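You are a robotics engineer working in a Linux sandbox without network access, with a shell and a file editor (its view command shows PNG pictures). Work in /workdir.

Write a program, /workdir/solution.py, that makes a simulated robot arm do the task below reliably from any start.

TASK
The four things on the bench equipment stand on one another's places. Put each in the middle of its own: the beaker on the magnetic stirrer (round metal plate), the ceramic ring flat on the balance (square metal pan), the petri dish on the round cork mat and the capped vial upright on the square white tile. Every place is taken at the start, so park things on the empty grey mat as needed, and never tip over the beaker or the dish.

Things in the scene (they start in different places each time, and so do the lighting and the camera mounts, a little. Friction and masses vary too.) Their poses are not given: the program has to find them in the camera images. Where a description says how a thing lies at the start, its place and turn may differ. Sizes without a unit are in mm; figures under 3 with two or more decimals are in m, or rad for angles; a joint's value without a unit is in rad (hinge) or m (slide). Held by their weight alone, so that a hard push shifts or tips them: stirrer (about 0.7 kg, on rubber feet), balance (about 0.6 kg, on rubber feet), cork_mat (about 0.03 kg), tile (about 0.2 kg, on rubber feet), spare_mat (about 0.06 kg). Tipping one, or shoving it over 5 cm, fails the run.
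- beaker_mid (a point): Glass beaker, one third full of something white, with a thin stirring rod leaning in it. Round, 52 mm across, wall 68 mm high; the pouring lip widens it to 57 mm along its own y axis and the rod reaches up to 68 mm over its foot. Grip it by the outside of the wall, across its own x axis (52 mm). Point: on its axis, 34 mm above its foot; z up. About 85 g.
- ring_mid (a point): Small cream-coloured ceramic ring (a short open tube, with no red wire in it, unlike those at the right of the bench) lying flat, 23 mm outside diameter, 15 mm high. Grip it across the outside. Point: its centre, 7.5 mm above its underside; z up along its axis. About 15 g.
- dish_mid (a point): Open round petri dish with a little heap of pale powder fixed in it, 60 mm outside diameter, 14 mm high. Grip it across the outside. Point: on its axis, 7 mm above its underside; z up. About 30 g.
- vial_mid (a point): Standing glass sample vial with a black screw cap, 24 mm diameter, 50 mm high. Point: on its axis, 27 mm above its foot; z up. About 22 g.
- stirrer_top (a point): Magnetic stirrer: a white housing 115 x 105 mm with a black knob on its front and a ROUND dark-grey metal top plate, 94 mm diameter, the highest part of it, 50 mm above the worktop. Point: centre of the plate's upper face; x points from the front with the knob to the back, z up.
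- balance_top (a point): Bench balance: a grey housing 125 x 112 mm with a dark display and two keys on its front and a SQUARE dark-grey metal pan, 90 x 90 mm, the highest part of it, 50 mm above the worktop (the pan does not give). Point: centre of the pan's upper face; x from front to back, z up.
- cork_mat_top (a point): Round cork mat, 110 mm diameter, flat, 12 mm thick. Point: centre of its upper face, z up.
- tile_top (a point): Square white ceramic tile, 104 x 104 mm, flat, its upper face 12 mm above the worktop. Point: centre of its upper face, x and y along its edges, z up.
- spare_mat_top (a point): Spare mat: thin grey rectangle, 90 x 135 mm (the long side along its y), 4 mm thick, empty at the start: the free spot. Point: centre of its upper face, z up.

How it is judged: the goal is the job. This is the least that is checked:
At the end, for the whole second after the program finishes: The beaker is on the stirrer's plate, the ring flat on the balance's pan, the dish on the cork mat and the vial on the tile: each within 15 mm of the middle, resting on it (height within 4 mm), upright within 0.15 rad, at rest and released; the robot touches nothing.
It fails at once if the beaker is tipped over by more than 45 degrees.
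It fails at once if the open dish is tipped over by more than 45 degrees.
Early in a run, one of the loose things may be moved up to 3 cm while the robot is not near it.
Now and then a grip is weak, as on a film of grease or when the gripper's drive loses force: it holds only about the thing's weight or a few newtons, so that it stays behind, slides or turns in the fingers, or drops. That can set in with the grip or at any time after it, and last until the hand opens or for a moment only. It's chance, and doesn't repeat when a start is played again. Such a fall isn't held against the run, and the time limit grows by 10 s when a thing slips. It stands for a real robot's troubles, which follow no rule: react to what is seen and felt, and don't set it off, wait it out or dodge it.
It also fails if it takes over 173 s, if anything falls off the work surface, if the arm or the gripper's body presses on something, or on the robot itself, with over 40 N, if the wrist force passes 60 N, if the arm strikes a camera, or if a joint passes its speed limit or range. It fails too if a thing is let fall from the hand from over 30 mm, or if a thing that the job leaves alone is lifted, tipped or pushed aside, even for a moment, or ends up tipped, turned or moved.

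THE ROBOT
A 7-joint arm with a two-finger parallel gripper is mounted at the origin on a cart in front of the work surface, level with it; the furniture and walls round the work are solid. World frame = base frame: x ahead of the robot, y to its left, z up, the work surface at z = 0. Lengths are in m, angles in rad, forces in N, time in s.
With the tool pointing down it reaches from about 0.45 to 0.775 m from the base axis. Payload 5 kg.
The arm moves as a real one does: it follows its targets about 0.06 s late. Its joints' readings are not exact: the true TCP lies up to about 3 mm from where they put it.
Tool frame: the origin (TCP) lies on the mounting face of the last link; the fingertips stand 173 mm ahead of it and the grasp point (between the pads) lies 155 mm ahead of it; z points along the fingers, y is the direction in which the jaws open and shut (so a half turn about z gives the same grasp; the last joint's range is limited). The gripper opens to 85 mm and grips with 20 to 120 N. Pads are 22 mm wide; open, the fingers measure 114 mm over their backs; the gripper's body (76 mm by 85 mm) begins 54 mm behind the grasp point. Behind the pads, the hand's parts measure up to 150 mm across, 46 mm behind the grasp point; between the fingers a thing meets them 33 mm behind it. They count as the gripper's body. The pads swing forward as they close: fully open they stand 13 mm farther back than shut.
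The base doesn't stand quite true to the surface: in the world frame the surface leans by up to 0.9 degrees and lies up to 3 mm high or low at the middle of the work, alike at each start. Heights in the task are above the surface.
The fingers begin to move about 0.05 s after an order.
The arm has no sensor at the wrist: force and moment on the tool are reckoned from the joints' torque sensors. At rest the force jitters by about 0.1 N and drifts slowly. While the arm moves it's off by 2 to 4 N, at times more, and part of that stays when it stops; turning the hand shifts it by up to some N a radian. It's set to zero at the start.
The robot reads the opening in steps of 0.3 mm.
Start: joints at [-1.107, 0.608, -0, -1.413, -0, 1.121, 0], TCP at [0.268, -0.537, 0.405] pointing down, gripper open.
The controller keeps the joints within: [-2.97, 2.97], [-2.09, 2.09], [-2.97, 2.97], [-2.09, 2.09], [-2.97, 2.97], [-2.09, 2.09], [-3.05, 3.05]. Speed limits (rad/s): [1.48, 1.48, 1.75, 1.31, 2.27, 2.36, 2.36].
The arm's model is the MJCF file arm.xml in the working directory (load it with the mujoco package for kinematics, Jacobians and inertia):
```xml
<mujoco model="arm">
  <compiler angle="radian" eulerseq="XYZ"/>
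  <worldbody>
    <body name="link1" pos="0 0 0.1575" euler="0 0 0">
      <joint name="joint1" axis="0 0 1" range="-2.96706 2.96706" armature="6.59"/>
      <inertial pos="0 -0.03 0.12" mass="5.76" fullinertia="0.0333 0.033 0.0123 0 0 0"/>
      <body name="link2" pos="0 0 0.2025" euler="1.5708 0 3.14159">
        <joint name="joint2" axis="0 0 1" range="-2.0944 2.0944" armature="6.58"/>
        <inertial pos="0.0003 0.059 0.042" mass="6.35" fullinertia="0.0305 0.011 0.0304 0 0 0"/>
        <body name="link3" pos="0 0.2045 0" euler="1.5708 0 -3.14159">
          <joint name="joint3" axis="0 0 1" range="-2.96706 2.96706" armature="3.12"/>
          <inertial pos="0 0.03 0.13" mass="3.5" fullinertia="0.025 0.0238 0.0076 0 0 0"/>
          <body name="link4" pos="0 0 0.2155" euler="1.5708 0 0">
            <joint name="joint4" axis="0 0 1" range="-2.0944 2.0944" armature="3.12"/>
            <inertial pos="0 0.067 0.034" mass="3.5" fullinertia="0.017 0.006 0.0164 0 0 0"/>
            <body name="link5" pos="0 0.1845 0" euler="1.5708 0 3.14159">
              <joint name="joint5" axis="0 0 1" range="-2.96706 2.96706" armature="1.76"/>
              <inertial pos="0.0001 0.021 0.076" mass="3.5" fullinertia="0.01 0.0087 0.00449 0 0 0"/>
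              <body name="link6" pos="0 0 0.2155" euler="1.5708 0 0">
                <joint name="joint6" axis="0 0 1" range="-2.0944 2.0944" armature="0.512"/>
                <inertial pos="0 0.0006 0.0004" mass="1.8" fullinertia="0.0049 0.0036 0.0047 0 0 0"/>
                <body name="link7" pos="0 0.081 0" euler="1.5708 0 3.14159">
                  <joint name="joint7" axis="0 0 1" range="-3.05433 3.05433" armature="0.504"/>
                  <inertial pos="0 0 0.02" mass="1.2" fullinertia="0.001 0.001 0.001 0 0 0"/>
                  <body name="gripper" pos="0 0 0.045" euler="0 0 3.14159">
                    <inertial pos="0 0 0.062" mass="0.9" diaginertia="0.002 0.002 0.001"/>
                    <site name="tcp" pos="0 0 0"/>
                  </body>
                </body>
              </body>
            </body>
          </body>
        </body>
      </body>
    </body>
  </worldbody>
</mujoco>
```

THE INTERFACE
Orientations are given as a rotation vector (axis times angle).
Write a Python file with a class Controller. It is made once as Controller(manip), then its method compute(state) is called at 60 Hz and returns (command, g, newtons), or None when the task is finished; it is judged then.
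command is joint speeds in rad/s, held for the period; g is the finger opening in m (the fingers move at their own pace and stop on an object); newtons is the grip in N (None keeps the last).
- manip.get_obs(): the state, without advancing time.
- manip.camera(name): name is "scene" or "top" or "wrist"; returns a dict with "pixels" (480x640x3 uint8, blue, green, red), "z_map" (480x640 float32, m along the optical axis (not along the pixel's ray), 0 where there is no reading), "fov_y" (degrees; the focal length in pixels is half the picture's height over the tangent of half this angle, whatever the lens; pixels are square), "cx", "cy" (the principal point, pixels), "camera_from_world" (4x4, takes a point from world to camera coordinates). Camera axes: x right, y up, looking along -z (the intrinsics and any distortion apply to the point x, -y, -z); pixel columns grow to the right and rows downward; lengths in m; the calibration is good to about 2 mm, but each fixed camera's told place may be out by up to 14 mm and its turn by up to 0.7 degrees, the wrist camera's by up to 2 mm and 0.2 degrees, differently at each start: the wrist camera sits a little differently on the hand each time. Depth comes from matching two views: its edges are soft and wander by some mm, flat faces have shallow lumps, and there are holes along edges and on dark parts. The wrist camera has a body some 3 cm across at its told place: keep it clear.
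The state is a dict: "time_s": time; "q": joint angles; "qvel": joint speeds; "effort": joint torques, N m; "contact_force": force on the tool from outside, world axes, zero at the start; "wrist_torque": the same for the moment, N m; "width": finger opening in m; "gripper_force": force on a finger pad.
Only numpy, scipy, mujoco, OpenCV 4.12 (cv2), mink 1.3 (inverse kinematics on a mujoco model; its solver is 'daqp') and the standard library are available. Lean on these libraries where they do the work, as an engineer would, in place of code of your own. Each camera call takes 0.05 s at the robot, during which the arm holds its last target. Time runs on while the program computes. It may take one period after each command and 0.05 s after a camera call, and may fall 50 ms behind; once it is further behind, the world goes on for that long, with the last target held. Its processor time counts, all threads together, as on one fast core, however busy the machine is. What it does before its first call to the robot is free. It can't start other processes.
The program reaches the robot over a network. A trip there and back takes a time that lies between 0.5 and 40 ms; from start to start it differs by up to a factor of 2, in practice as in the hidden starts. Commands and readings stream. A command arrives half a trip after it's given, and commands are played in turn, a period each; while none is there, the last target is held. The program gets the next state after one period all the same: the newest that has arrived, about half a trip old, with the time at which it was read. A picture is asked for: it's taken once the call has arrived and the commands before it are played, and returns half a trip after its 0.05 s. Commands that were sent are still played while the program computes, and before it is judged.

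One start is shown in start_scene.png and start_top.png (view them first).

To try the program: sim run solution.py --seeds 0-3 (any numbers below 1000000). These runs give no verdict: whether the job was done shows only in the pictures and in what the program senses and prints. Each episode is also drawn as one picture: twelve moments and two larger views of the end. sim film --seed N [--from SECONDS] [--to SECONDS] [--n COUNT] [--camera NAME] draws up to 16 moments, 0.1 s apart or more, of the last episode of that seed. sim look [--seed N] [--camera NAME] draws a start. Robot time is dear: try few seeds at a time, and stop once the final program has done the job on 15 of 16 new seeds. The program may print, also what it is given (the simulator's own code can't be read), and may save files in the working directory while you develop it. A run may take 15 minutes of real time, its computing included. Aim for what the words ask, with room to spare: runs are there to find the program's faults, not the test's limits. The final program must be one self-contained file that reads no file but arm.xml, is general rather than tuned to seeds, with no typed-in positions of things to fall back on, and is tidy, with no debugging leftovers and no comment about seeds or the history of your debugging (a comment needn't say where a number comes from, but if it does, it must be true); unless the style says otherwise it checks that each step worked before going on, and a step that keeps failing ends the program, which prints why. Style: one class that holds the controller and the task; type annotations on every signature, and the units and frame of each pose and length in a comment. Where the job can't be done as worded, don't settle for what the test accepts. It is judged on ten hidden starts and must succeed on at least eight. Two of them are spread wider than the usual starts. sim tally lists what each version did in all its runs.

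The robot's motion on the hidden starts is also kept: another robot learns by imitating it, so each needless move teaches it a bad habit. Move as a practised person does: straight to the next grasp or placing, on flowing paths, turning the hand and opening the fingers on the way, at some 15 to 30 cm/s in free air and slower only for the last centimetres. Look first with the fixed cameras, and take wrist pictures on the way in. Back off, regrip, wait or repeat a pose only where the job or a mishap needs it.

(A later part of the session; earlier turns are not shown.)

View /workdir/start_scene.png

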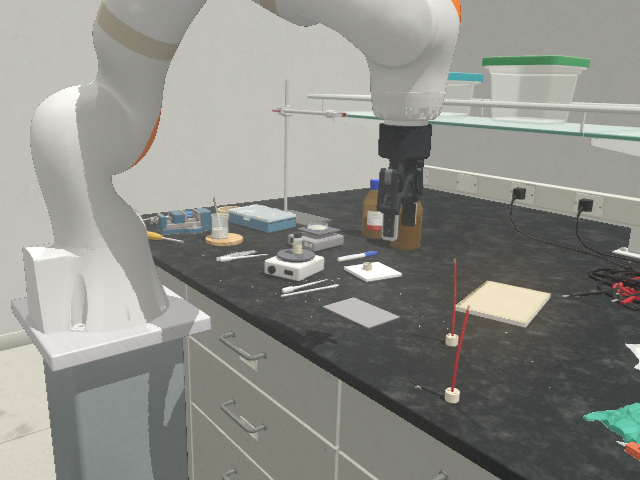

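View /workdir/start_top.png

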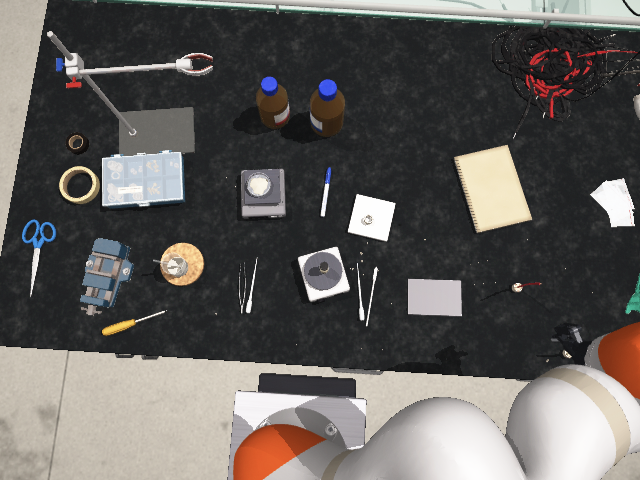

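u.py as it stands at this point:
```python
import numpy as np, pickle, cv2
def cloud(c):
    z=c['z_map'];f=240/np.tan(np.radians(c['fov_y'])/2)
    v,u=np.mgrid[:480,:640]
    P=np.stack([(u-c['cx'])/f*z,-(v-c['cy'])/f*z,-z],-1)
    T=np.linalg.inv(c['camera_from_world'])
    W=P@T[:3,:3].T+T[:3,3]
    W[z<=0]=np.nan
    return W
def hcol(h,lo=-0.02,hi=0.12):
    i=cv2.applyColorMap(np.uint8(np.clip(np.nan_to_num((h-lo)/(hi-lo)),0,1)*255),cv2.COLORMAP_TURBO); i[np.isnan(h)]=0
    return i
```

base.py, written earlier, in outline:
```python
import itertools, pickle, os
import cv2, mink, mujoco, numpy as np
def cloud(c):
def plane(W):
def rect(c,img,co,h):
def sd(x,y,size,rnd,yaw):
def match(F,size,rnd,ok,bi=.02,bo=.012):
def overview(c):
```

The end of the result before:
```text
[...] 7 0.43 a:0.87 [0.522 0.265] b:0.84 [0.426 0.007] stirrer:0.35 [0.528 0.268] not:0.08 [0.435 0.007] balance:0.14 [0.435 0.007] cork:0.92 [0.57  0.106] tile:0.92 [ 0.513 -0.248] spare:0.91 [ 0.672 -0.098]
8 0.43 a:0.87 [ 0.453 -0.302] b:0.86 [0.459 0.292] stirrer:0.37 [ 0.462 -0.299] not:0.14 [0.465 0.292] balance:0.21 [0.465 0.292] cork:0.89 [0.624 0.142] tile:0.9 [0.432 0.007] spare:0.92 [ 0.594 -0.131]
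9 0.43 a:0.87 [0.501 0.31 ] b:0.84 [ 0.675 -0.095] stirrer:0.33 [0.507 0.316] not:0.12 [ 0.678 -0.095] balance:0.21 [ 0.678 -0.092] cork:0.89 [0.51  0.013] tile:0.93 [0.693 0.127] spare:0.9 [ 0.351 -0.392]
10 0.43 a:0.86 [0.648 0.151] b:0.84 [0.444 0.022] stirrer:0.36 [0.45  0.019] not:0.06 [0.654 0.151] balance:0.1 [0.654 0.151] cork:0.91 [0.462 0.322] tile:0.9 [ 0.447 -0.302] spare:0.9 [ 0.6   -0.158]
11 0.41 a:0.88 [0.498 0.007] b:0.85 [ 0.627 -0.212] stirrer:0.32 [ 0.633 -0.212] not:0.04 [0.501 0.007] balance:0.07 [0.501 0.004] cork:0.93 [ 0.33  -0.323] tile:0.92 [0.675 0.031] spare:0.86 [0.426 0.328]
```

```bash
cd /workdir; for s in 0 3 11; do sim run survey.py --seeds $s; done; cat > a4.py <<'E'
from u import *
import sys
for k in (0,1):
    d=pickle.load(open(f'data/v{k}.pkl','rb'));rows=[]
    S=[s for s in d['shots'] if s['tag']=='lo' and s['place']!='spare']
    for s in S:
        c=s['cam'];h={'cork':.012,'tile':.012}.get(s['place'],.05)
        rows.append(np.vstack([c['pixels'][120:420,170:550],hcol(cloud(c)[...,2],h-.02,h+.08)[120:420,170:550]]))
    cv2.imwrite(f'm{k}.png',cv2.resize(np.hstack(rows),None,fx=1.3,fy=1.3))
E
python a4.py
```

View /workdir/m0.png

View /workdir/m1.png

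```text
seed 0: ran (14.61 s, 0.42 s of it while the program computed)
  peaks (forces smoothed over 0.04 s; joint_speed as a share of its limit): {'wrist_N': 8.89, 'joint_speed': 0.96}
seed 0 drawn, picture: /workdir/pics/film_13_0.png
1 run
seed 3: ran (14.11 s, 0.4 s of it while the program computed)
  peaks (forces smoothed over 0.04 s; joint_speed as a share of its limit): {'wrist_N': 8.75, 'joint_speed': 1.0}
seed 3 drawn, picture: /workdir/pics/film_14_3.png
1 run
seed 11: ran (14.73 s, 0.39 s of it while the program computed)
  peaks (forces smoothed over 0.04 s; joint_speed as a share of its limit): {'wrist_N': 8.9, 'joint_speed': 1.0}
seed 11 drawn, picture: /workdir/pics/film_15_11.png
1 run
```

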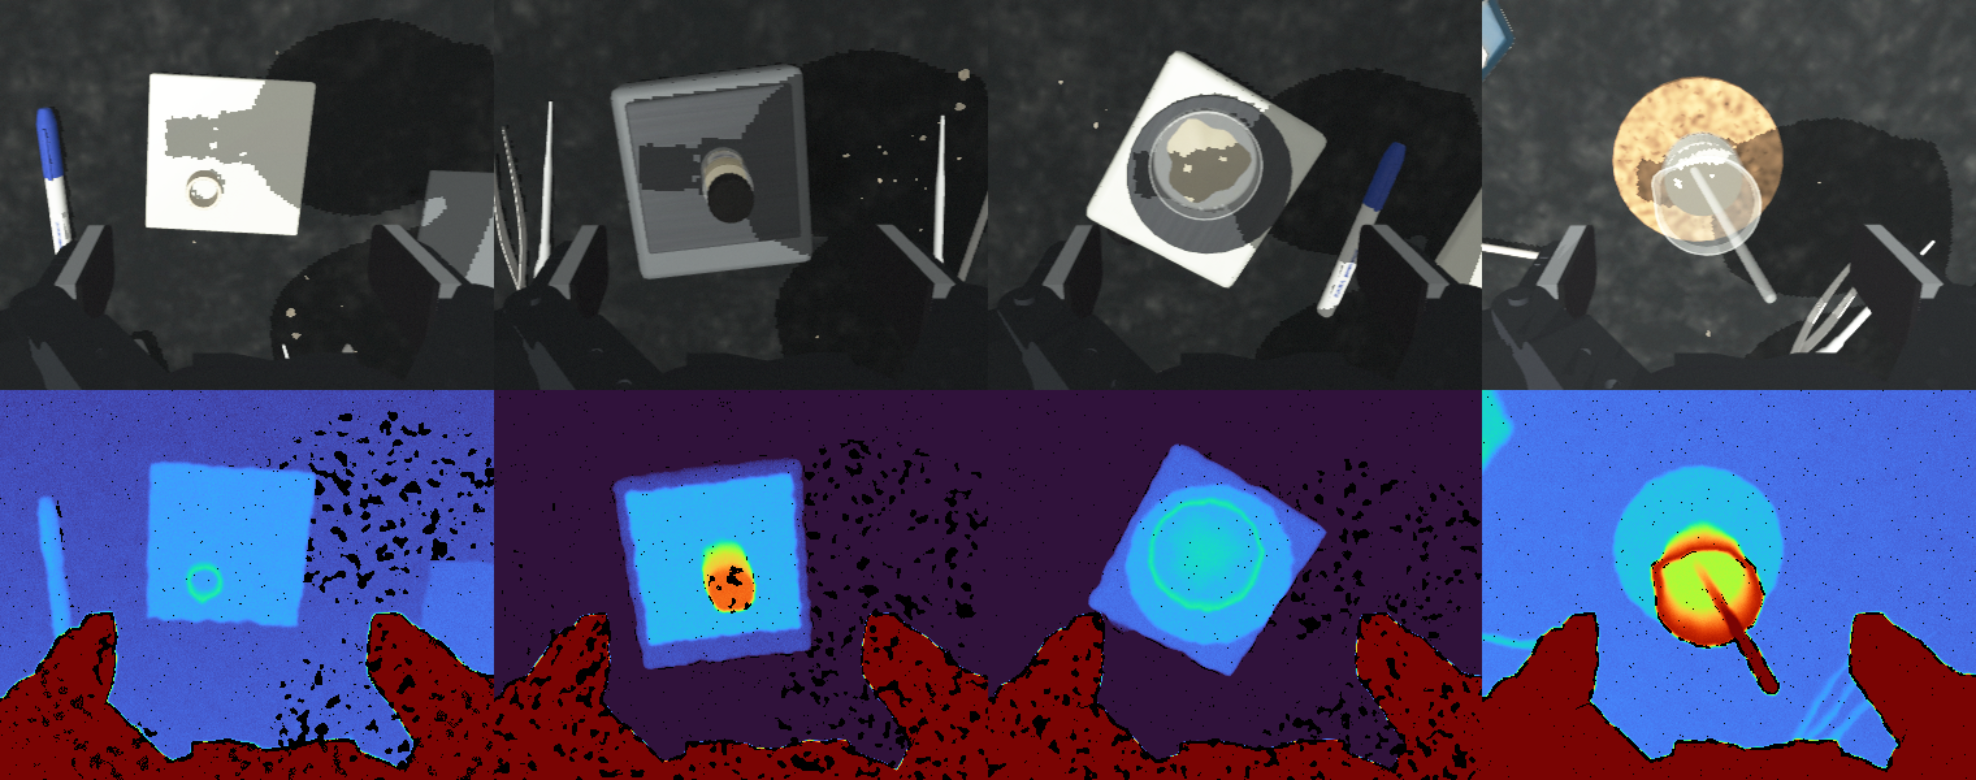

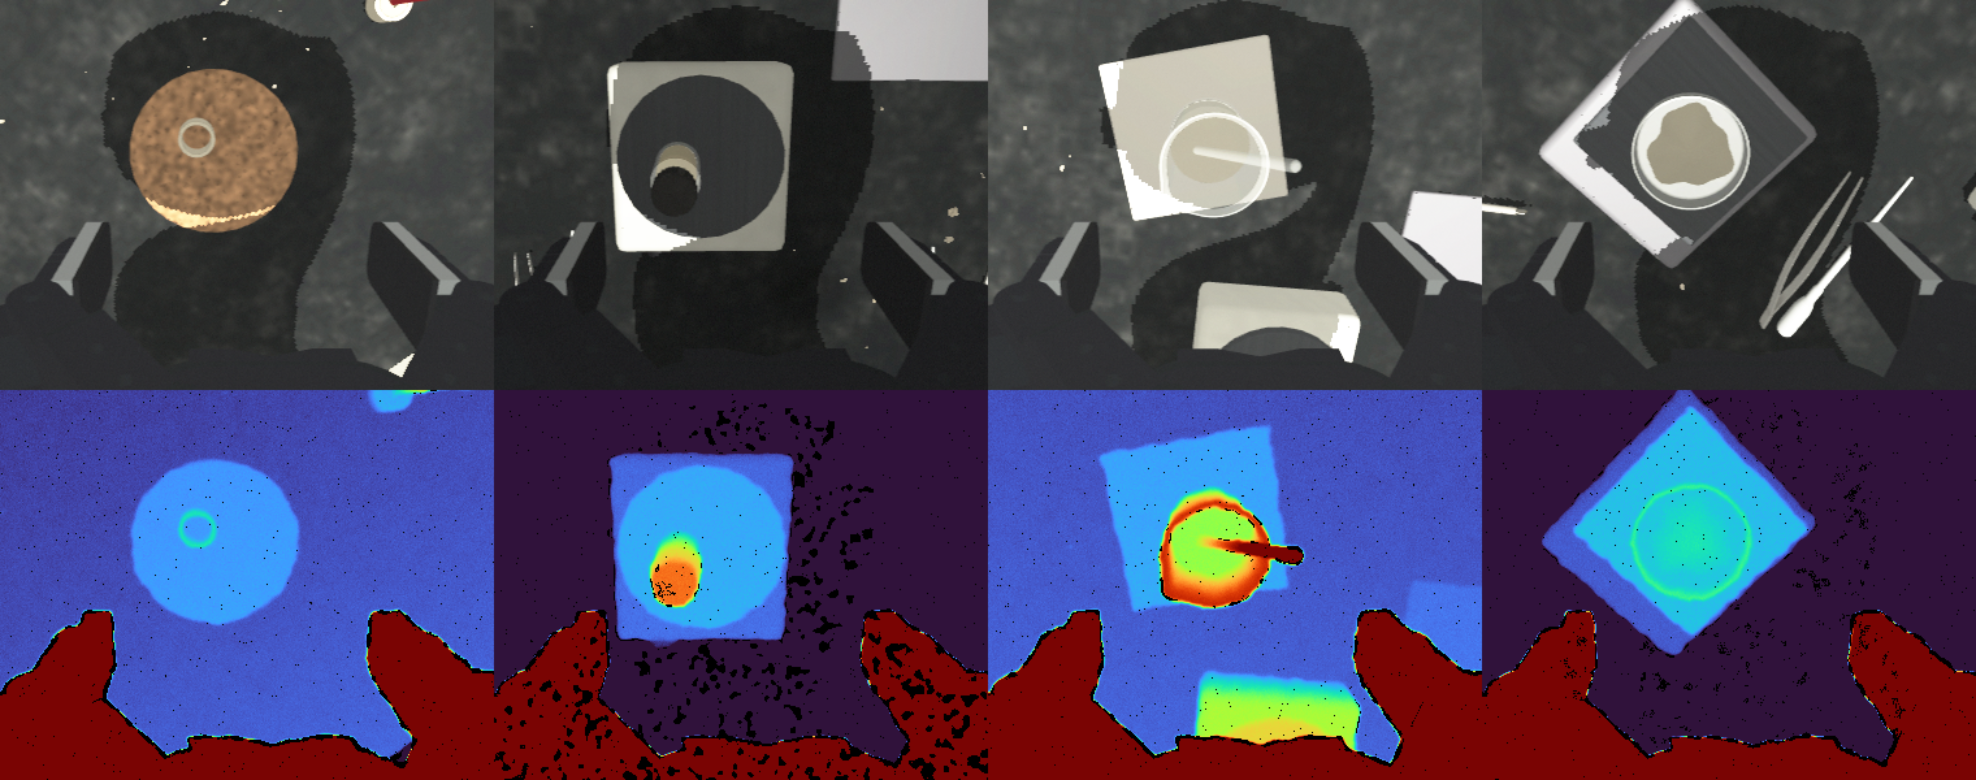

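```bash
cd /workdir; python -c "import matplotlib" ; cat > a5.py <<'E'
from u import *
np.set_printoptions(precision=4,suppress=True,linewidth=200)
rows=[]
for k,pl in ((0,'cork'),(1,'tile'),(2,'tile')):
    d=pickle.load(open(f'data/v{k}.pkl','rb'));r=[]
    for s in d['shots']:
        if s['place']!=pl: continue
        P=cloud(s['cam']);P=P[np.isfinite(P[...,2])&(s['cam']['z_map']>.0)];xy=d['o'][pl][1]
        P=P[(np.hypot(*(P[:,:2]-xy).T)<.1)&(P[:,2]<.145)]
        z0=np.median(P[(P[:,2]>.008)&(P[:,2]<.025),2]) if len(P) else 0
        P=P[np.argsort(P[:,2])];H=np.full((400,400),np.nan);ij=np.clip(((P[:,:2]-xy)/.0005+200).astype(int),0,398)
        for a in (0,1):
          for b in (0,1): H[ij[:,0]+a,ij[:,1]+b]=np.fmax(H[ij[:,0]+a,ij[:,1]+b],P[:,2]-z0)
        r.append(hcol(H,0,.12));print(k,s['tag'],z0,P[-3:,2]-z0,P[-3,:2]-xy)
    rows.append(np.hstack(r))
cv2.imwrite('m.png',np.vstack(rows))
L=d['log'];t=L[:,0];q=L[:,1:8];qc=L[:,8:15]
vc=np.diff(qc,axis=0)*60;print(abs(vc).max(0));v=np.diff(q,axis=0)/np.maximum(np.diff(t),1e-3)[:,None];print(abs(v).max(0))
i=abs(vc[:,0]).argmax()
for j in range(i-5,i+30): print(t[j],vc[j,0],v[j,0],qc[j,0]-q[j,0],L[j,15:])
for s in d['shots']: 
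    if s['tag']!='move': i=np.searchsorted(t,s['st']['time_s']);print(s['st']['q']-qc[i-1],s['st']['contact_force'])
E
python a5.py
```

View /workdir/m.png

```text
0 move 0.017249992847682444 [0.1242 0.1246 0.1268] [-0.0741  0.0514]
0 hi 0.017587315465579595 [0.115  0.1151 0.1219] [-0.0147 -0.0383]
0 move 0.01753017987479208 [0.1186 0.1245 0.126 ] [ 0.03   -0.0869]
0 lo 0.017712655760893814 [0.1269 0.1272 0.1273] [-0.0229  0.0382]
1 move 0.013136688745943148 [0.1156 0.1158 0.1164] [ 0.0191 -0.0242]
1 hi 0.013473280849942287 [0.1155 0.1156 0.1209] [-0.0636  0.0518]
1 move 0.013578322090433526 [0.1295 0.1306 0.1307] [-0.0448 -0.0802]
1 lo 0.013730778037281205 [0.1311 0.1312 0.1312] [ 0.0096 -0.0534]
2 move 0.012045852489196152 [0.1158 0.1158 0.1163] [ 0.0383 -0.0226]
2 hi 0.012458725067817422 [0.1151 0.1152 0.1313] [ 0.0405 -0.0231]
2 move 0.012279492775164852 [0.1295 0.1305 0.1307] [-0.0436 -0.0689]
2 lo 0.0124917542336688 [0.1322 0.1323 0.1324] [-0.0008  0.0456]
[0.606  0.6211 0.     1.3484 0.     0.8167 0.0935]
[0.6076 0.6231 0.0478 1.3117 0.0082 0.8123 0.0929]
11.25 0.5942573895299474 0.5780817314332531 0.02731963042958896 [ 2.7795 -1.814  -0.4165]
11.2667 0.598208133880771 0.5873584408734099 0.027569955340152663 [ 4.2863 -3.3208  1.6163]
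11.2833 0.6013823227392812 0.5890982490454884 0.027789940786333345 [ 2.7019 -1.7668  0.5538]
11.3 0.6037577658619386 0.593635606743978 0.02797503873959495 [2.3892 0.1644 0.7569]
11.3167 0.6053146148557975 0.6009234676108525 0.028123953538002733 [ 3.52   -1.1068  1.086 ]
11.3333 0.6060355657700722 0.6007461897360777 0.028237200889926706 [2.3011 0.1567 0.316 ]
11.35 0.6059060456448939 0.6026047083679573 0.02830533228416865 [ 3.0791 -0.9141  0.4779]
11.3667 0.6049143800734946 0.6076142124708953 0.028340267748505232 [ 1.6072 -0.2623 -0.3814]
11.3833 0.6030519391711975 0.6045830361889268 0.028335778156046376 [ 2.5678 -0.3846  0.0869]
11.4 0.6003132597842631 0.6043498801633427 0.028290107104544493 [ 1.9275 -1.2448 -1.2151]
11.4167 0.5966961420545991 0.6067945604889571 0.02820268510222096 [ 1.8217 -2.3922  0.3001]
11.4333 0.5922017191794882 0.4049293014726669 0.028074831099015096 [ 2.1277 -0.3693  1.1349]
11.5 0.5868344994832542 0.20398054295996626 0.010936075343779328 [1.4083 4.049  1.5837]
11.5167 0.580602380737687 0.30102184940504023 0.017310175267735428 [ 8.9021 -6.9758 -1.4824]
11.5333 0.5735166369923472 0.4064899844999902 0.02198991891323976 [ 8.8953 -8.7722 -2.4508]
11.55 0.5655918789413095 0.4829105779722068 0.02476014678862898 [ 6.281  -6.3466 -0.413 ]
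11.5667 0.5568459891929944 0.5318859344814935 0.02612207145218154 [ 4.7013 -3.5576 -0.1898]
11.5833 0.5473000344782486 0.5507011509024424 0.026573531426339392 [ 2.7918 -3.411  -0.8378]
11.6 0.5369781570352306 0.5576193947241133 0.02649848944757266 [ 3.5946 -1.3154  0.3468]
11.6167 0.525907448030154 0.5592985979544511 0.026135881506267056 [4.4846 0.1335 0.8836]
11.6333 0.5141178059062734 0.5489536258746012 0.025616648914058848 [ 2.434  -0.182   0.8867]
11.65 0.5016417828806308 0.5386171826490415 0.025017753460390812 [2.7148 0.3067 0.7948]
11.6667 0.48851442293002645 0.5302229151533667 0.02438354289149558 [0.9796 0.1197 0.5705]
11.6833 0.47477309451735117 0.5142535133589916 0.0237237495487842 [ 1.5187 -0.1869  0.4224]
11.7 0.46045732137931505 0.5011249764896549 0.02304860078431148 [ 1.2398 -1.4157  0.4742]
11.7167 0.44560861446403033 0.49008169277749614 0.022354102366589412 [ 0.9365 -1.1626  1.8774]
11.7333 0.43027030794885013 0.4726041769678828 0.021645556507549957 [1.6876 0.0128 0.7335]
11.75 0.4144874019956246 0.45789366781671137 0.02092423855133374 [ 1.0817 -0.3802  1.1395]
11.7667 0.39830641455493865 0.44519238979006104 0.02018553766538833 [1.4934 0.2171 1.447 ]
11.7833 0.3817752442727218 0.4272092716325237 0.019433784237455454 [1.9682 0.7396 2.6815]
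11.8 0.36494304604925754 0.4109294521093281 0.018662310139070937 [ 1.9566 -0.1274  0.992 ]
11.8167 0.3478601205100307 0.39708660711837696 0.01788217238966605 [ 3.1078 -1.0721  1.7314]
11.8333 0.3305778182400454 0.37807959489686427 0.01708820338666872 [ 2.4639 -0.2573  0.3557]
11.85 0.31314845925543455 0.36112157538376866 0.016283904455891784 [ 1.4213 -0.2876  0.8781]
11.8667 0.2956252676914972 0.34614282823052395 0.015472315134573367 [ 0.7287 -0.0072  0.99  ]
[ 0. -0.  0. -0. -0. -0.  0.] [-0.9616 -3.5674  2.4809]
[ 0.  0.  0.  0.  0.  0. -0.] [ 0.0315 -0.9461  2.1434]
[ 0.  0.  0.  0.  0. -0.  0.] [ 0.3907 -0.9837  0.7914]
[-0.  0.  0.  0. -0. -0. -0.] [ 0.1191 -0.924   2.3606]
[ 0. -0.  0.  0. -0.  0. -0.] [ 1.8644 -0.3473  0.8575]
[-0.  0.  0.  0. -0. -0.  0.] [0.8983 0.625  1.9511]
[-0.     0.     0.    -0.003 -0.    -0.    -0.   ] [-0.3506 -1.0413  0.9737]
[-0.     0.     0.    -0.003 -0.    -0.     0.   ] [0.7959 0.8141 3.6358]
[ 0.     0.     0.    -0.003  0.    -0.     0.   ] [ 2.9105 -1.2846  0.8044]
[-0.     0.     0.    -0.003 -0.    -0.    -0.   ] [ 0.5064 -0.0086  2.0232]
Traceback (most recent call last):
  File "<string>", line 1, in <module>
    import matplotlib
ModuleNotFoundError: No module named 'matplotlib'
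```

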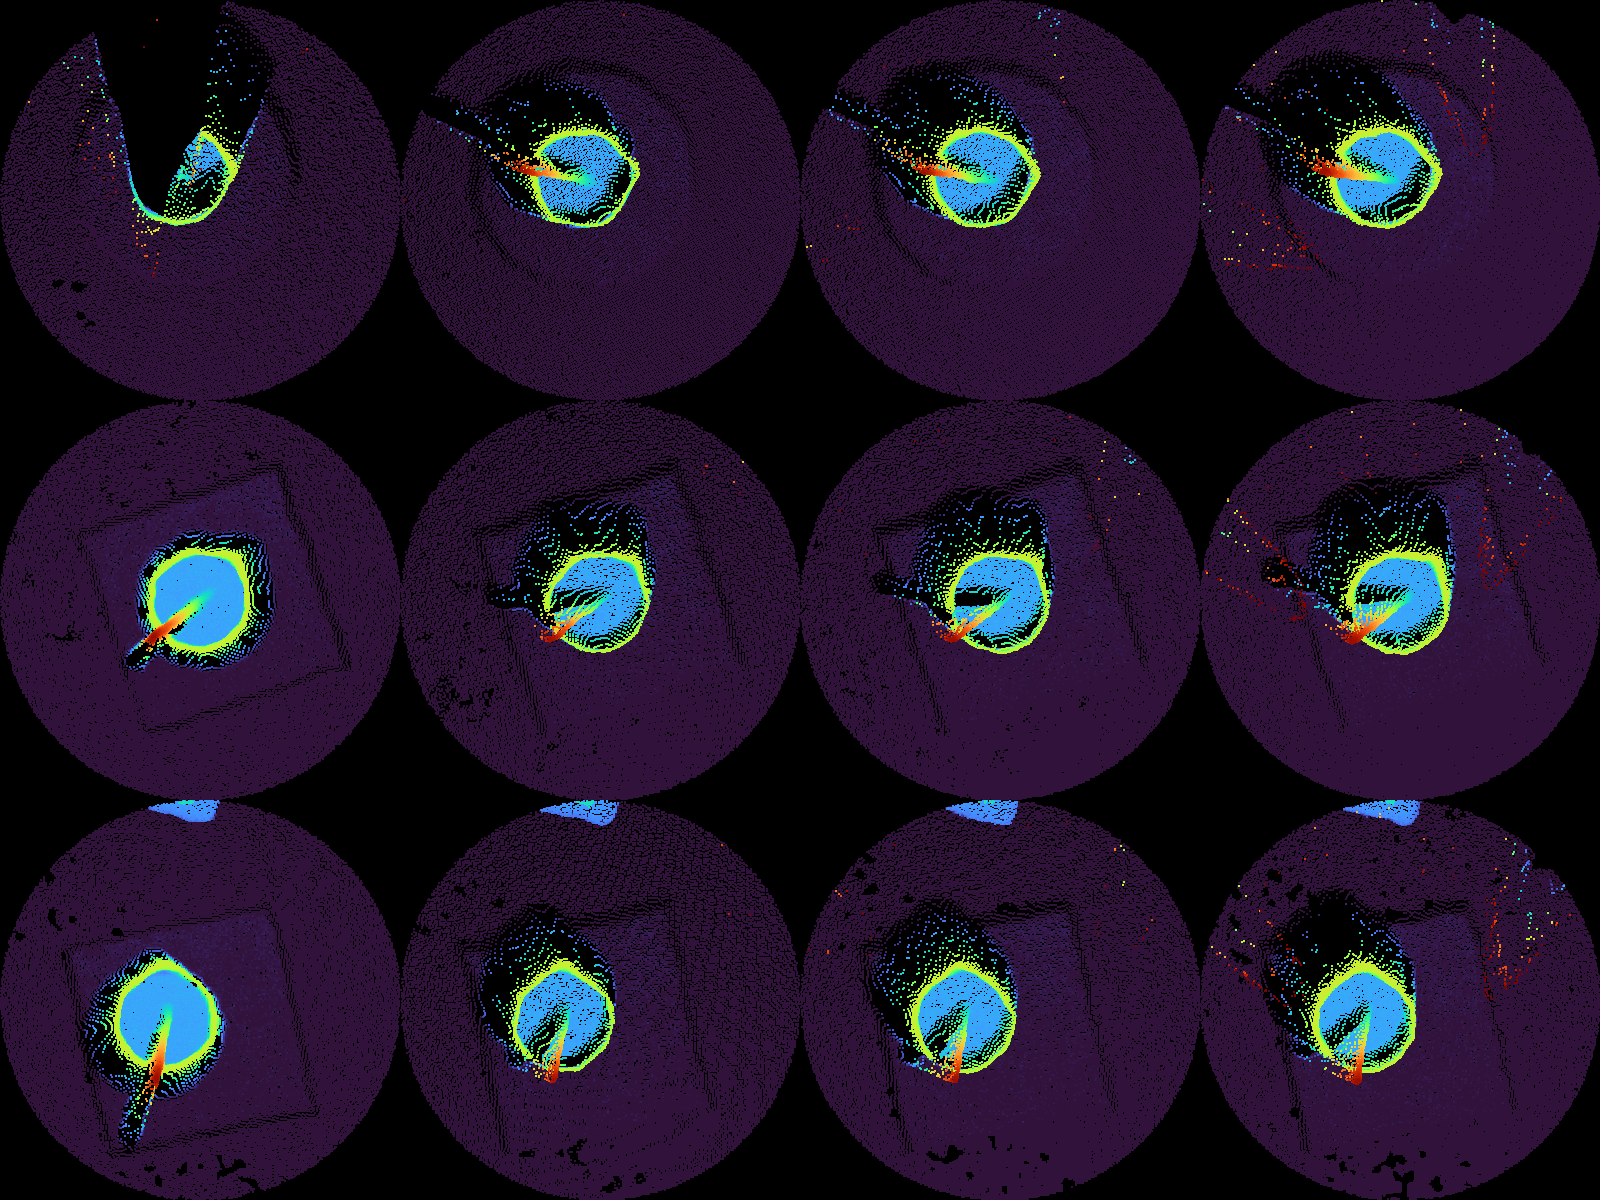

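```bash
cd /workdir; cat > a6.py <<'E'
from base import *
from u import hcol
import time
from scipy.optimize import least_squares
np.set_printoptions(precision=4,suppress=True,linewidth=200)
occ=[dict(cork='beaker',tile='ring',balance='vial',stirrer='dish'),dict(cork='ring',tile='beaker',balance='dish',stirrer='vial'),dict(cork='ring',tile='beaker',balance='dish',stirrer='vial')]
RIM=dict(beaker=(.025,.058,.072),ring=(.010,.007,.019),dish=(.029,.007,.018),vial=(.0105,.044,.055))
def circ(P,z,n,xy):
    r,lo,hi=RIM[n];h=P[:,2]-z;Q=P[(h>lo)&(h<hi),:2]
    if len(Q)<20: return None
    G=np.zeros((201,201),np.float32);ij=np.clip(np.round((Q-xy)/.001).astype(int)+100,0,200);G[ij[:,0],ij[:,1]]=1
    m=int(r/.001)+9;d=np.hypot(*np.mgrid[-m:m+1,-m:m+1])*.001-r
    a=abs(d)<.002;o=(d>.004)&(d<.008)
    S=cv2.filter2D(G,-1,np.float32(a/a.sum()-o/o.sum()));k=np.unravel_index(S.argmax(),S.shape);c=xy+(np.array(k)-100)*.001
    c0=c
    d=np.hypot(*(Q-c).T)-r;R=Q[abs(d)<.004]
    c=least_squares(lambda c:np.hypot(*(R-c).T)-r,c,loss='soft_l1',f_scale=.001).x
    return c0,c,S.max(),np.median(np.hypot(*(R-c).T)),np.percentile(h[(h>lo)&(h<hi)],[50,90])
for k in range(3):
    d=pickle.load(open(f'data/v{k}.pkl','rb'))
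    Wt=cloud(d['top']);co=plane(Wt);Ht=Wt[...,2]-Wt[...,0]*co[0]-Wt[...,1]*co[1]-co[2]
    for s in d['shots']:
        pl=s['place']
        if pl=='spare':continue
        xy=d['o'][pl][1];P=cloud(s['cam']);P=P[np.hypot(*(P[...,:2]-xy).transpose(2,0,1))<.1]
        Q=P[np.hypot(*(P[:,:2]-xy).T)<.055,2];Q=Q[abs(Q-PLACES[pl]['h'])<.012]
        if len(Q)<50: continue
        hh,e=np.histogram(Q,24);z=e[hh.argmax()];z=np.median(Q[abs(Q-z)<.002])
        n=occ[k][pl];r=circ(P,z,n,xy);print(k,n,s['tag'],round(z,4),*(r or []))
        if n=='beaker' and r:
            h=P[:,2]-z;v=P[:,:2]-r[1];rr=np.hypot(*v.T);rod=v[(h>.09)&(h<.12)&(rr<.04)&(rr>.015)]
            lip=v[(h>.064)&(h<.072)&(rr>.028)&(rr<.034)];a=np.arctan2(*np.median(rod,0)[::-1]);lip=lip[lip@[np.cos(a),np.sin(a)]<-.02]
            if len(lip): b=np.arctan2(*np.median(lip,0)[::-1]);print('    rod',np.degrees(a),'lip',np.degrees(b),np.degrees(a-b)%360,len(lip))
            if s['tag']=='hi':
                for hh in np.arange(.04,.12,.01): print('     ',hh,np.median(rr[(abs(h-hh)<.003)&(v@[np.cos(a),np.sin(a)]>rr*.9)&(rr<(.02 if hh<.075 else .04))]))
# hand shape
s=d['shots'][3];W=cloud(s['cam']);p=s['p'];v=W-p[:3];c,sn=np.cos(p[3]),np.sin(p[3])
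x=c*v[...,0]+sn*v[...,1];y=sn*v[...,0]-c*v[...,1];z=v[...,2]
for zz in np.arange(0.005,.12,.01):
    m=(abs(z-zz)<.005)&(abs(x)<.06);m2=m&(abs(y)<.015)
    print(round(zz,3),m.sum(),np.percentile(x[m],[50,97]) if m.sum() else 0,np.percentile(x[m2],[50,97]) if m2.sum() else 0,np.percentile(abs(y[m]),[2,98]) if m.sum() else 0)
print(Wt[55:70,160:215][Ht[55:70,160:215]>.2][::10])
E
python a6.py 2>&1 | grep -v Warn
```

```text
0 ring move 0.0125 [ 0.615 -0.086] [ 0.6152 -0.0869] 0.63078237 0.010595221183563788 [0.0116 0.0137]
0 ring hi 0.013 [ 0.616 -0.088] [ 0.6166 -0.0876] 0.6166667 0.00995085292440814 [0.0108 0.0128]
0 ring move 0.0128 [ 0.617 -0.088] [ 0.6172 -0.088 ] 0.71156466 0.009993109600594722 [0.0114 0.0136]
0 ring lo 0.0131 [ 0.617 -0.088] [ 0.6175 -0.0877] 0.68954086 0.010157480061051017 [0.0115 0.0142]
0 vial move 0.0537 [0.449 0.019] [0.4496 0.0191] 0.4318182 0.00986455511553848 [0.0539 0.0547]
0 vial hi 0.0536 [0.45 0.02] [0.45   0.0197] 0.4128788 0.009718513366899932 [0.054  0.0548]
0 vial move 0.0536 [0.451 0.021] [0.4509 0.0207] 0.4318182 0.009589162286505559 [0.0539 0.0547]
0 vial lo 0.0538 [0.451 0.02 ] [0.4513 0.0202] 0.45833334 0.009713597805510826 [0.054  0.0548]
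0 dish move 0.0525 [0.664 0.133] [0.6639 0.1332] 0.5533708 0.029111120732600332 [0.0088 0.0113]
0 dish hi 0.0532 [0.664 0.131] [0.6645 0.1314] 0.4747191 0.02910917479212537 [0.0085 0.0106]
0 dish move 0.0528 [0.665 0.132] [0.6648 0.1316] 0.57326883 0.029286356706569032 [0.0089 0.0114]
0 dish lo 0.0532 [0.665 0.132] [0.6651 0.1321] 0.6482917 0.02918799261978604 [0.0094 0.0117]
0 beaker move 0.0173 [0.435 0.297] [0.4362 0.296 ] 0.251394 0.024747261262381477 [0.0631 0.0669]
    rod -93.85240925148386 lip 97.28134803069138 168.86624271782478 16
0 beaker hi 0.0177 [0.439 0.298] [0.439  0.2982] 0.5009807 0.02426094263738724 [0.0637 0.0664]
    rod -97.21610195345707 lip 95.81304986406506 166.97084818247785 3
      0.04 0.009881066701083446
      0.05 0.005070175490852894
      0.060000000000000005 0.009201094120570349
      0.07 0.012961185286953935
      0.08000000000000002 0.01730579654859301
      0.09000000000000001 0.020431295134157014
      0.1 0.025688541715536833
      0.11000000000000001 0.028675894421230537
0 beaker move 0.0176 [0.438 0.298] [0.4387 0.2981] 0.58616996 0.024441610767429692 [0.0642 0.0669]
    rod -95.95810904767751 lip 92.65241973323151 171.38947121909098 6
0 beaker lo 0.0177 [0.438 0.298] [0.4391 0.2985] 0.61529857 0.024382550552271356 [0.0646 0.0673]
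    rod -96.2517048523438 lip 95.88061440303002 167.86768074462617 17
1 ring move 0.0112 [ 0.455 -0.383] [ 0.4551 -0.3837] 0.56573135 0.01052897715118489 [0.0108 0.0127]
1 ring hi 0.0117 [ 0.455 -0.386] [ 0.4555 -0.3855] 0.5541667 0.01067642487981051 [0.0103 0.0126]
1 ring move 0.0118 [ 0.456 -0.385] [ 0.4562 -0.3853] 0.6666667 0.010519826158281273 [0.0108 0.0128]
1 ring lo 0.0121 [ 0.456 -0.385] [ 0.4563 -0.3852] 0.7083334 0.010253445851046039 [0.0114 0.0134]
1 vial move 0.0522 [0.545 0.054] [0.5442 0.0551] 0.101298705 0.010495620184720073 [0.0497 0.0543]
1 vial hi 0.0524 [0.545 0.058] [0.545  0.0577] 0.39015153 0.00967546437458553 [0.0541 0.0548]
1 vial move 0.0524 [0.545 0.057] [0.5447 0.0568] 0.43939394 0.009545142704371734 [0.0541 0.0549]
1 vial lo 0.0527 [0.545 0.056] [0.5453 0.0567] 0.5151515 0.009844123079990176 [0.0541 0.0548]
1 beaker move 0.0132 [0.702 0.112] [0.7016 0.1116] 0.71151847 0.024560457993952386 [0.0647 0.067 ]
    rod -51.056266600166026 lip 138.29755937390377 170.6461740259302 17
1 beaker hi 0.0134 [0.702 0.111] [0.7027 0.1112] 0.49211404 0.02455727653769684 [0.0639 0.0667]
    rod -51.89110906242877 lip 141.29706854949606 166.8118223880752 16
      0.04 0.010160579732224412
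      0.05 0.0037450483290990713
      0.060000000000000005 0.009066217761491142
      0.07 0.012074265808839368
      0.08000000000000002 0.016918458370397307
      0.09000000000000001 0.019556102108377056
      0.1 0.023877387616126323
      0.11000000000000001 0.028676393776444965
1 beaker move 0.0136 [0.703 0.111] [0.703  0.1116] 0.5682827 0.024456112103366526 [0.0644 0.067 ]
    rod -51.90932874566546 lip 139.46625029951844 168.6244209548161 20
1 beaker lo 0.0137 [0.702 0.111] [0.7033 0.1116] 0.65231305 0.024516016346074282 [0.0648 0.0674]
    rod -52.31346184819092 lip 141.1664790067828 166.5200591450263 41
1 dish move 0.0551 [0.431 0.274] [0.4314 0.2736] 0.31640527 0.029244723780692622 [0.0099 0.0128]
1 dish hi 0.0555 [0.433 0.274] [0.4329 0.2741] 0.5421348 0.029150147871745434 [0.0086 0.0109]
1 dish move 0.0555 [0.433 0.274] [0.4329 0.2743] 0.6075614 0.029283126621213906 [0.0089 0.0116]
1 dish lo 0.0557 [0.432 0.275] [0.4329 0.2748] 0.6424005 0.029222097983399975 [0.0092 0.0122]
2 ring move 0.012 [ 0.316 -0.313] [ 0.3161 -0.3139] 0.57380956 0.010467075659657902 [0.011  0.0132]
2 ring hi 0.0126 [ 0.317 -0.315] [ 0.3176 -0.3148] 0.63750005 0.010331349407448728 [0.0109 0.0135]
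2 ring move 0.0125 [ 0.318 -0.314] [ 0.3183 -0.3146] 0.675 0.010025463260186274 [0.0109 0.0134]
2 ring lo 0.0127 [ 0.319 -0.314] [ 0.3191 -0.3149] 0.6791667 0.010073326681093417 [0.0117 0.0141]
2 vial move 0.0476 [ 0.662 -0.199] [ 0.6618 -0.1992] 0.49242425 0.009978571074943293 [0.0536 0.0545]
2 vial hi 0.0491 [ 0.661 -0.202] [ 0.6609 -0.2021] 0.42424244 0.009667651699955024 [0.0535 0.0545]
2 vial move 0.049 [ 0.661 -0.206] [ 0.6608 -0.2056] 0.45833334 0.009556633638504534 [0.0537 0.0546]
2 vial lo 0.0491 [ 0.663 -0.201] [ 0.6627 -0.2008] 0.4507576 0.009656597394304819 [0.0538 0.0546]
2 dish move 0.0514 [ 0.52  -0.004] [ 0.5204 -0.0043] 0.49769944 0.029178782856201995 [0.0093 0.0118]
2 dish hi 0.0523 [ 0.521 -0.005] [ 0.5216 -0.0048] 0.46769664 0.02929595611943707 [0.0084 0.0105]
2 dish move 0.0522 [ 0.521 -0.004] [ 0.5218 -0.0037] 0.5603933 0.029109998161755232 [0.0087 0.0112]
2 dish lo 0.0523 [ 0.521 -0.003] [ 0.5221 -0.003 ] 0.5772472 0.02912325822943348 [0.0091 0.0117]
2 beaker move 0.0122 [0.684 0.014] [0.6838 0.0137] 0.66365165 0.024636970466942694 [0.0645 0.0668]
    rod -8.541291069118898 lip -178.1084419743434 169.5671509052245 7
2 beaker hi 0.0126 [0.684 0.012] [0.6848 0.0125] 0.49397004 0.024490831969580962 [0.0638 0.0666]
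    rod -8.998213790514605 lip -179.74734863781845 170.74913484730385 24
      0.04 0.010820772890370233
      0.05 0.008807741436902923
      0.060000000000000005 0.009282100073833201
      0.07 0.011563219535094687
      0.08000000000000002 0.01628622050206535
      0.09000000000000001 0.020474333246885704
      0.1 0.025300791695022834
      0.11000000000000001 0.028554154972820975
2 beaker move 0.0124 [0.684 0.012] [0.6848 0.0127] 0.5741587 0.02463704740935143 [0.0641 0.0668]
    rod -7.856394957797558 lip -175.24600583768768 167.3896108798901 19
2 beaker lo 0.0126 [0.685 0.013] [0.6854 0.0133] 0.6448648 0.02459672813434015 [0.0648 0.0671]
    rod -6.800342828608808 lip -176.45680260410666 169.65645977549786 46
0.005 94 [-0.008   0.0036] 0 [0.0365 0.1176]
0.015 530 [-0.001   0.0082] [-0.0458 -0.039 ] [0.0402 0.0864]
0.025 1370 [0.0029 0.0085] [-0.0303 -0.0303] [0.0401 0.0783]
0.035 1698 [0.0037 0.0084] [-0.0256 -0.0207] [0.0401 0.0827]
0.045 2018 [0.0054 0.0084] [-0.0158 -0.0127] [0.0399 0.0825]
0.055 2444 [0.0084 0.0106] [-0.007  -0.0043] [0.0363 0.0782]
0.065 12389 [0.0017 0.0102] [0.0025 0.0052] [0.0362 0.0714]
0.075 11853 [0.0079 0.0144] [0.0077 0.0087] [0.0018 0.0698]
0.085 14323 [0.009  0.0147] [0.0081 0.0095] [0.0008 0.0678]
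0.095 13902 [0.0138 0.0173] [0.015  0.0174] [0.0009 0.0665]
0.105 2617 [0.0166 0.0176] [0.0166 0.0177] [0.0063 0.0216]
0.115 0 0 0 0
[[0.85   0.2597 0.302 ]
 [0.8256 0.2511 0.3406]
 [0.8166 0.2559 0.3524]
 [0.8251 0.2393 0.3379]
 [0.8112 0.2562 0.3579]
 [0.8404 0.2495 0.3068]
 [0.8063 0.2547 0.3625]
 [0.8528 0.2452 0.2811]
 [0.7981 0.2596 0.3732]
 [0.8092 0.2787 0.349 ]
 [0.808  0.2575 0.3518]
 [0.7921 0.2584 0.3762]
 [0.7871 0.2647 0.3809]]
```

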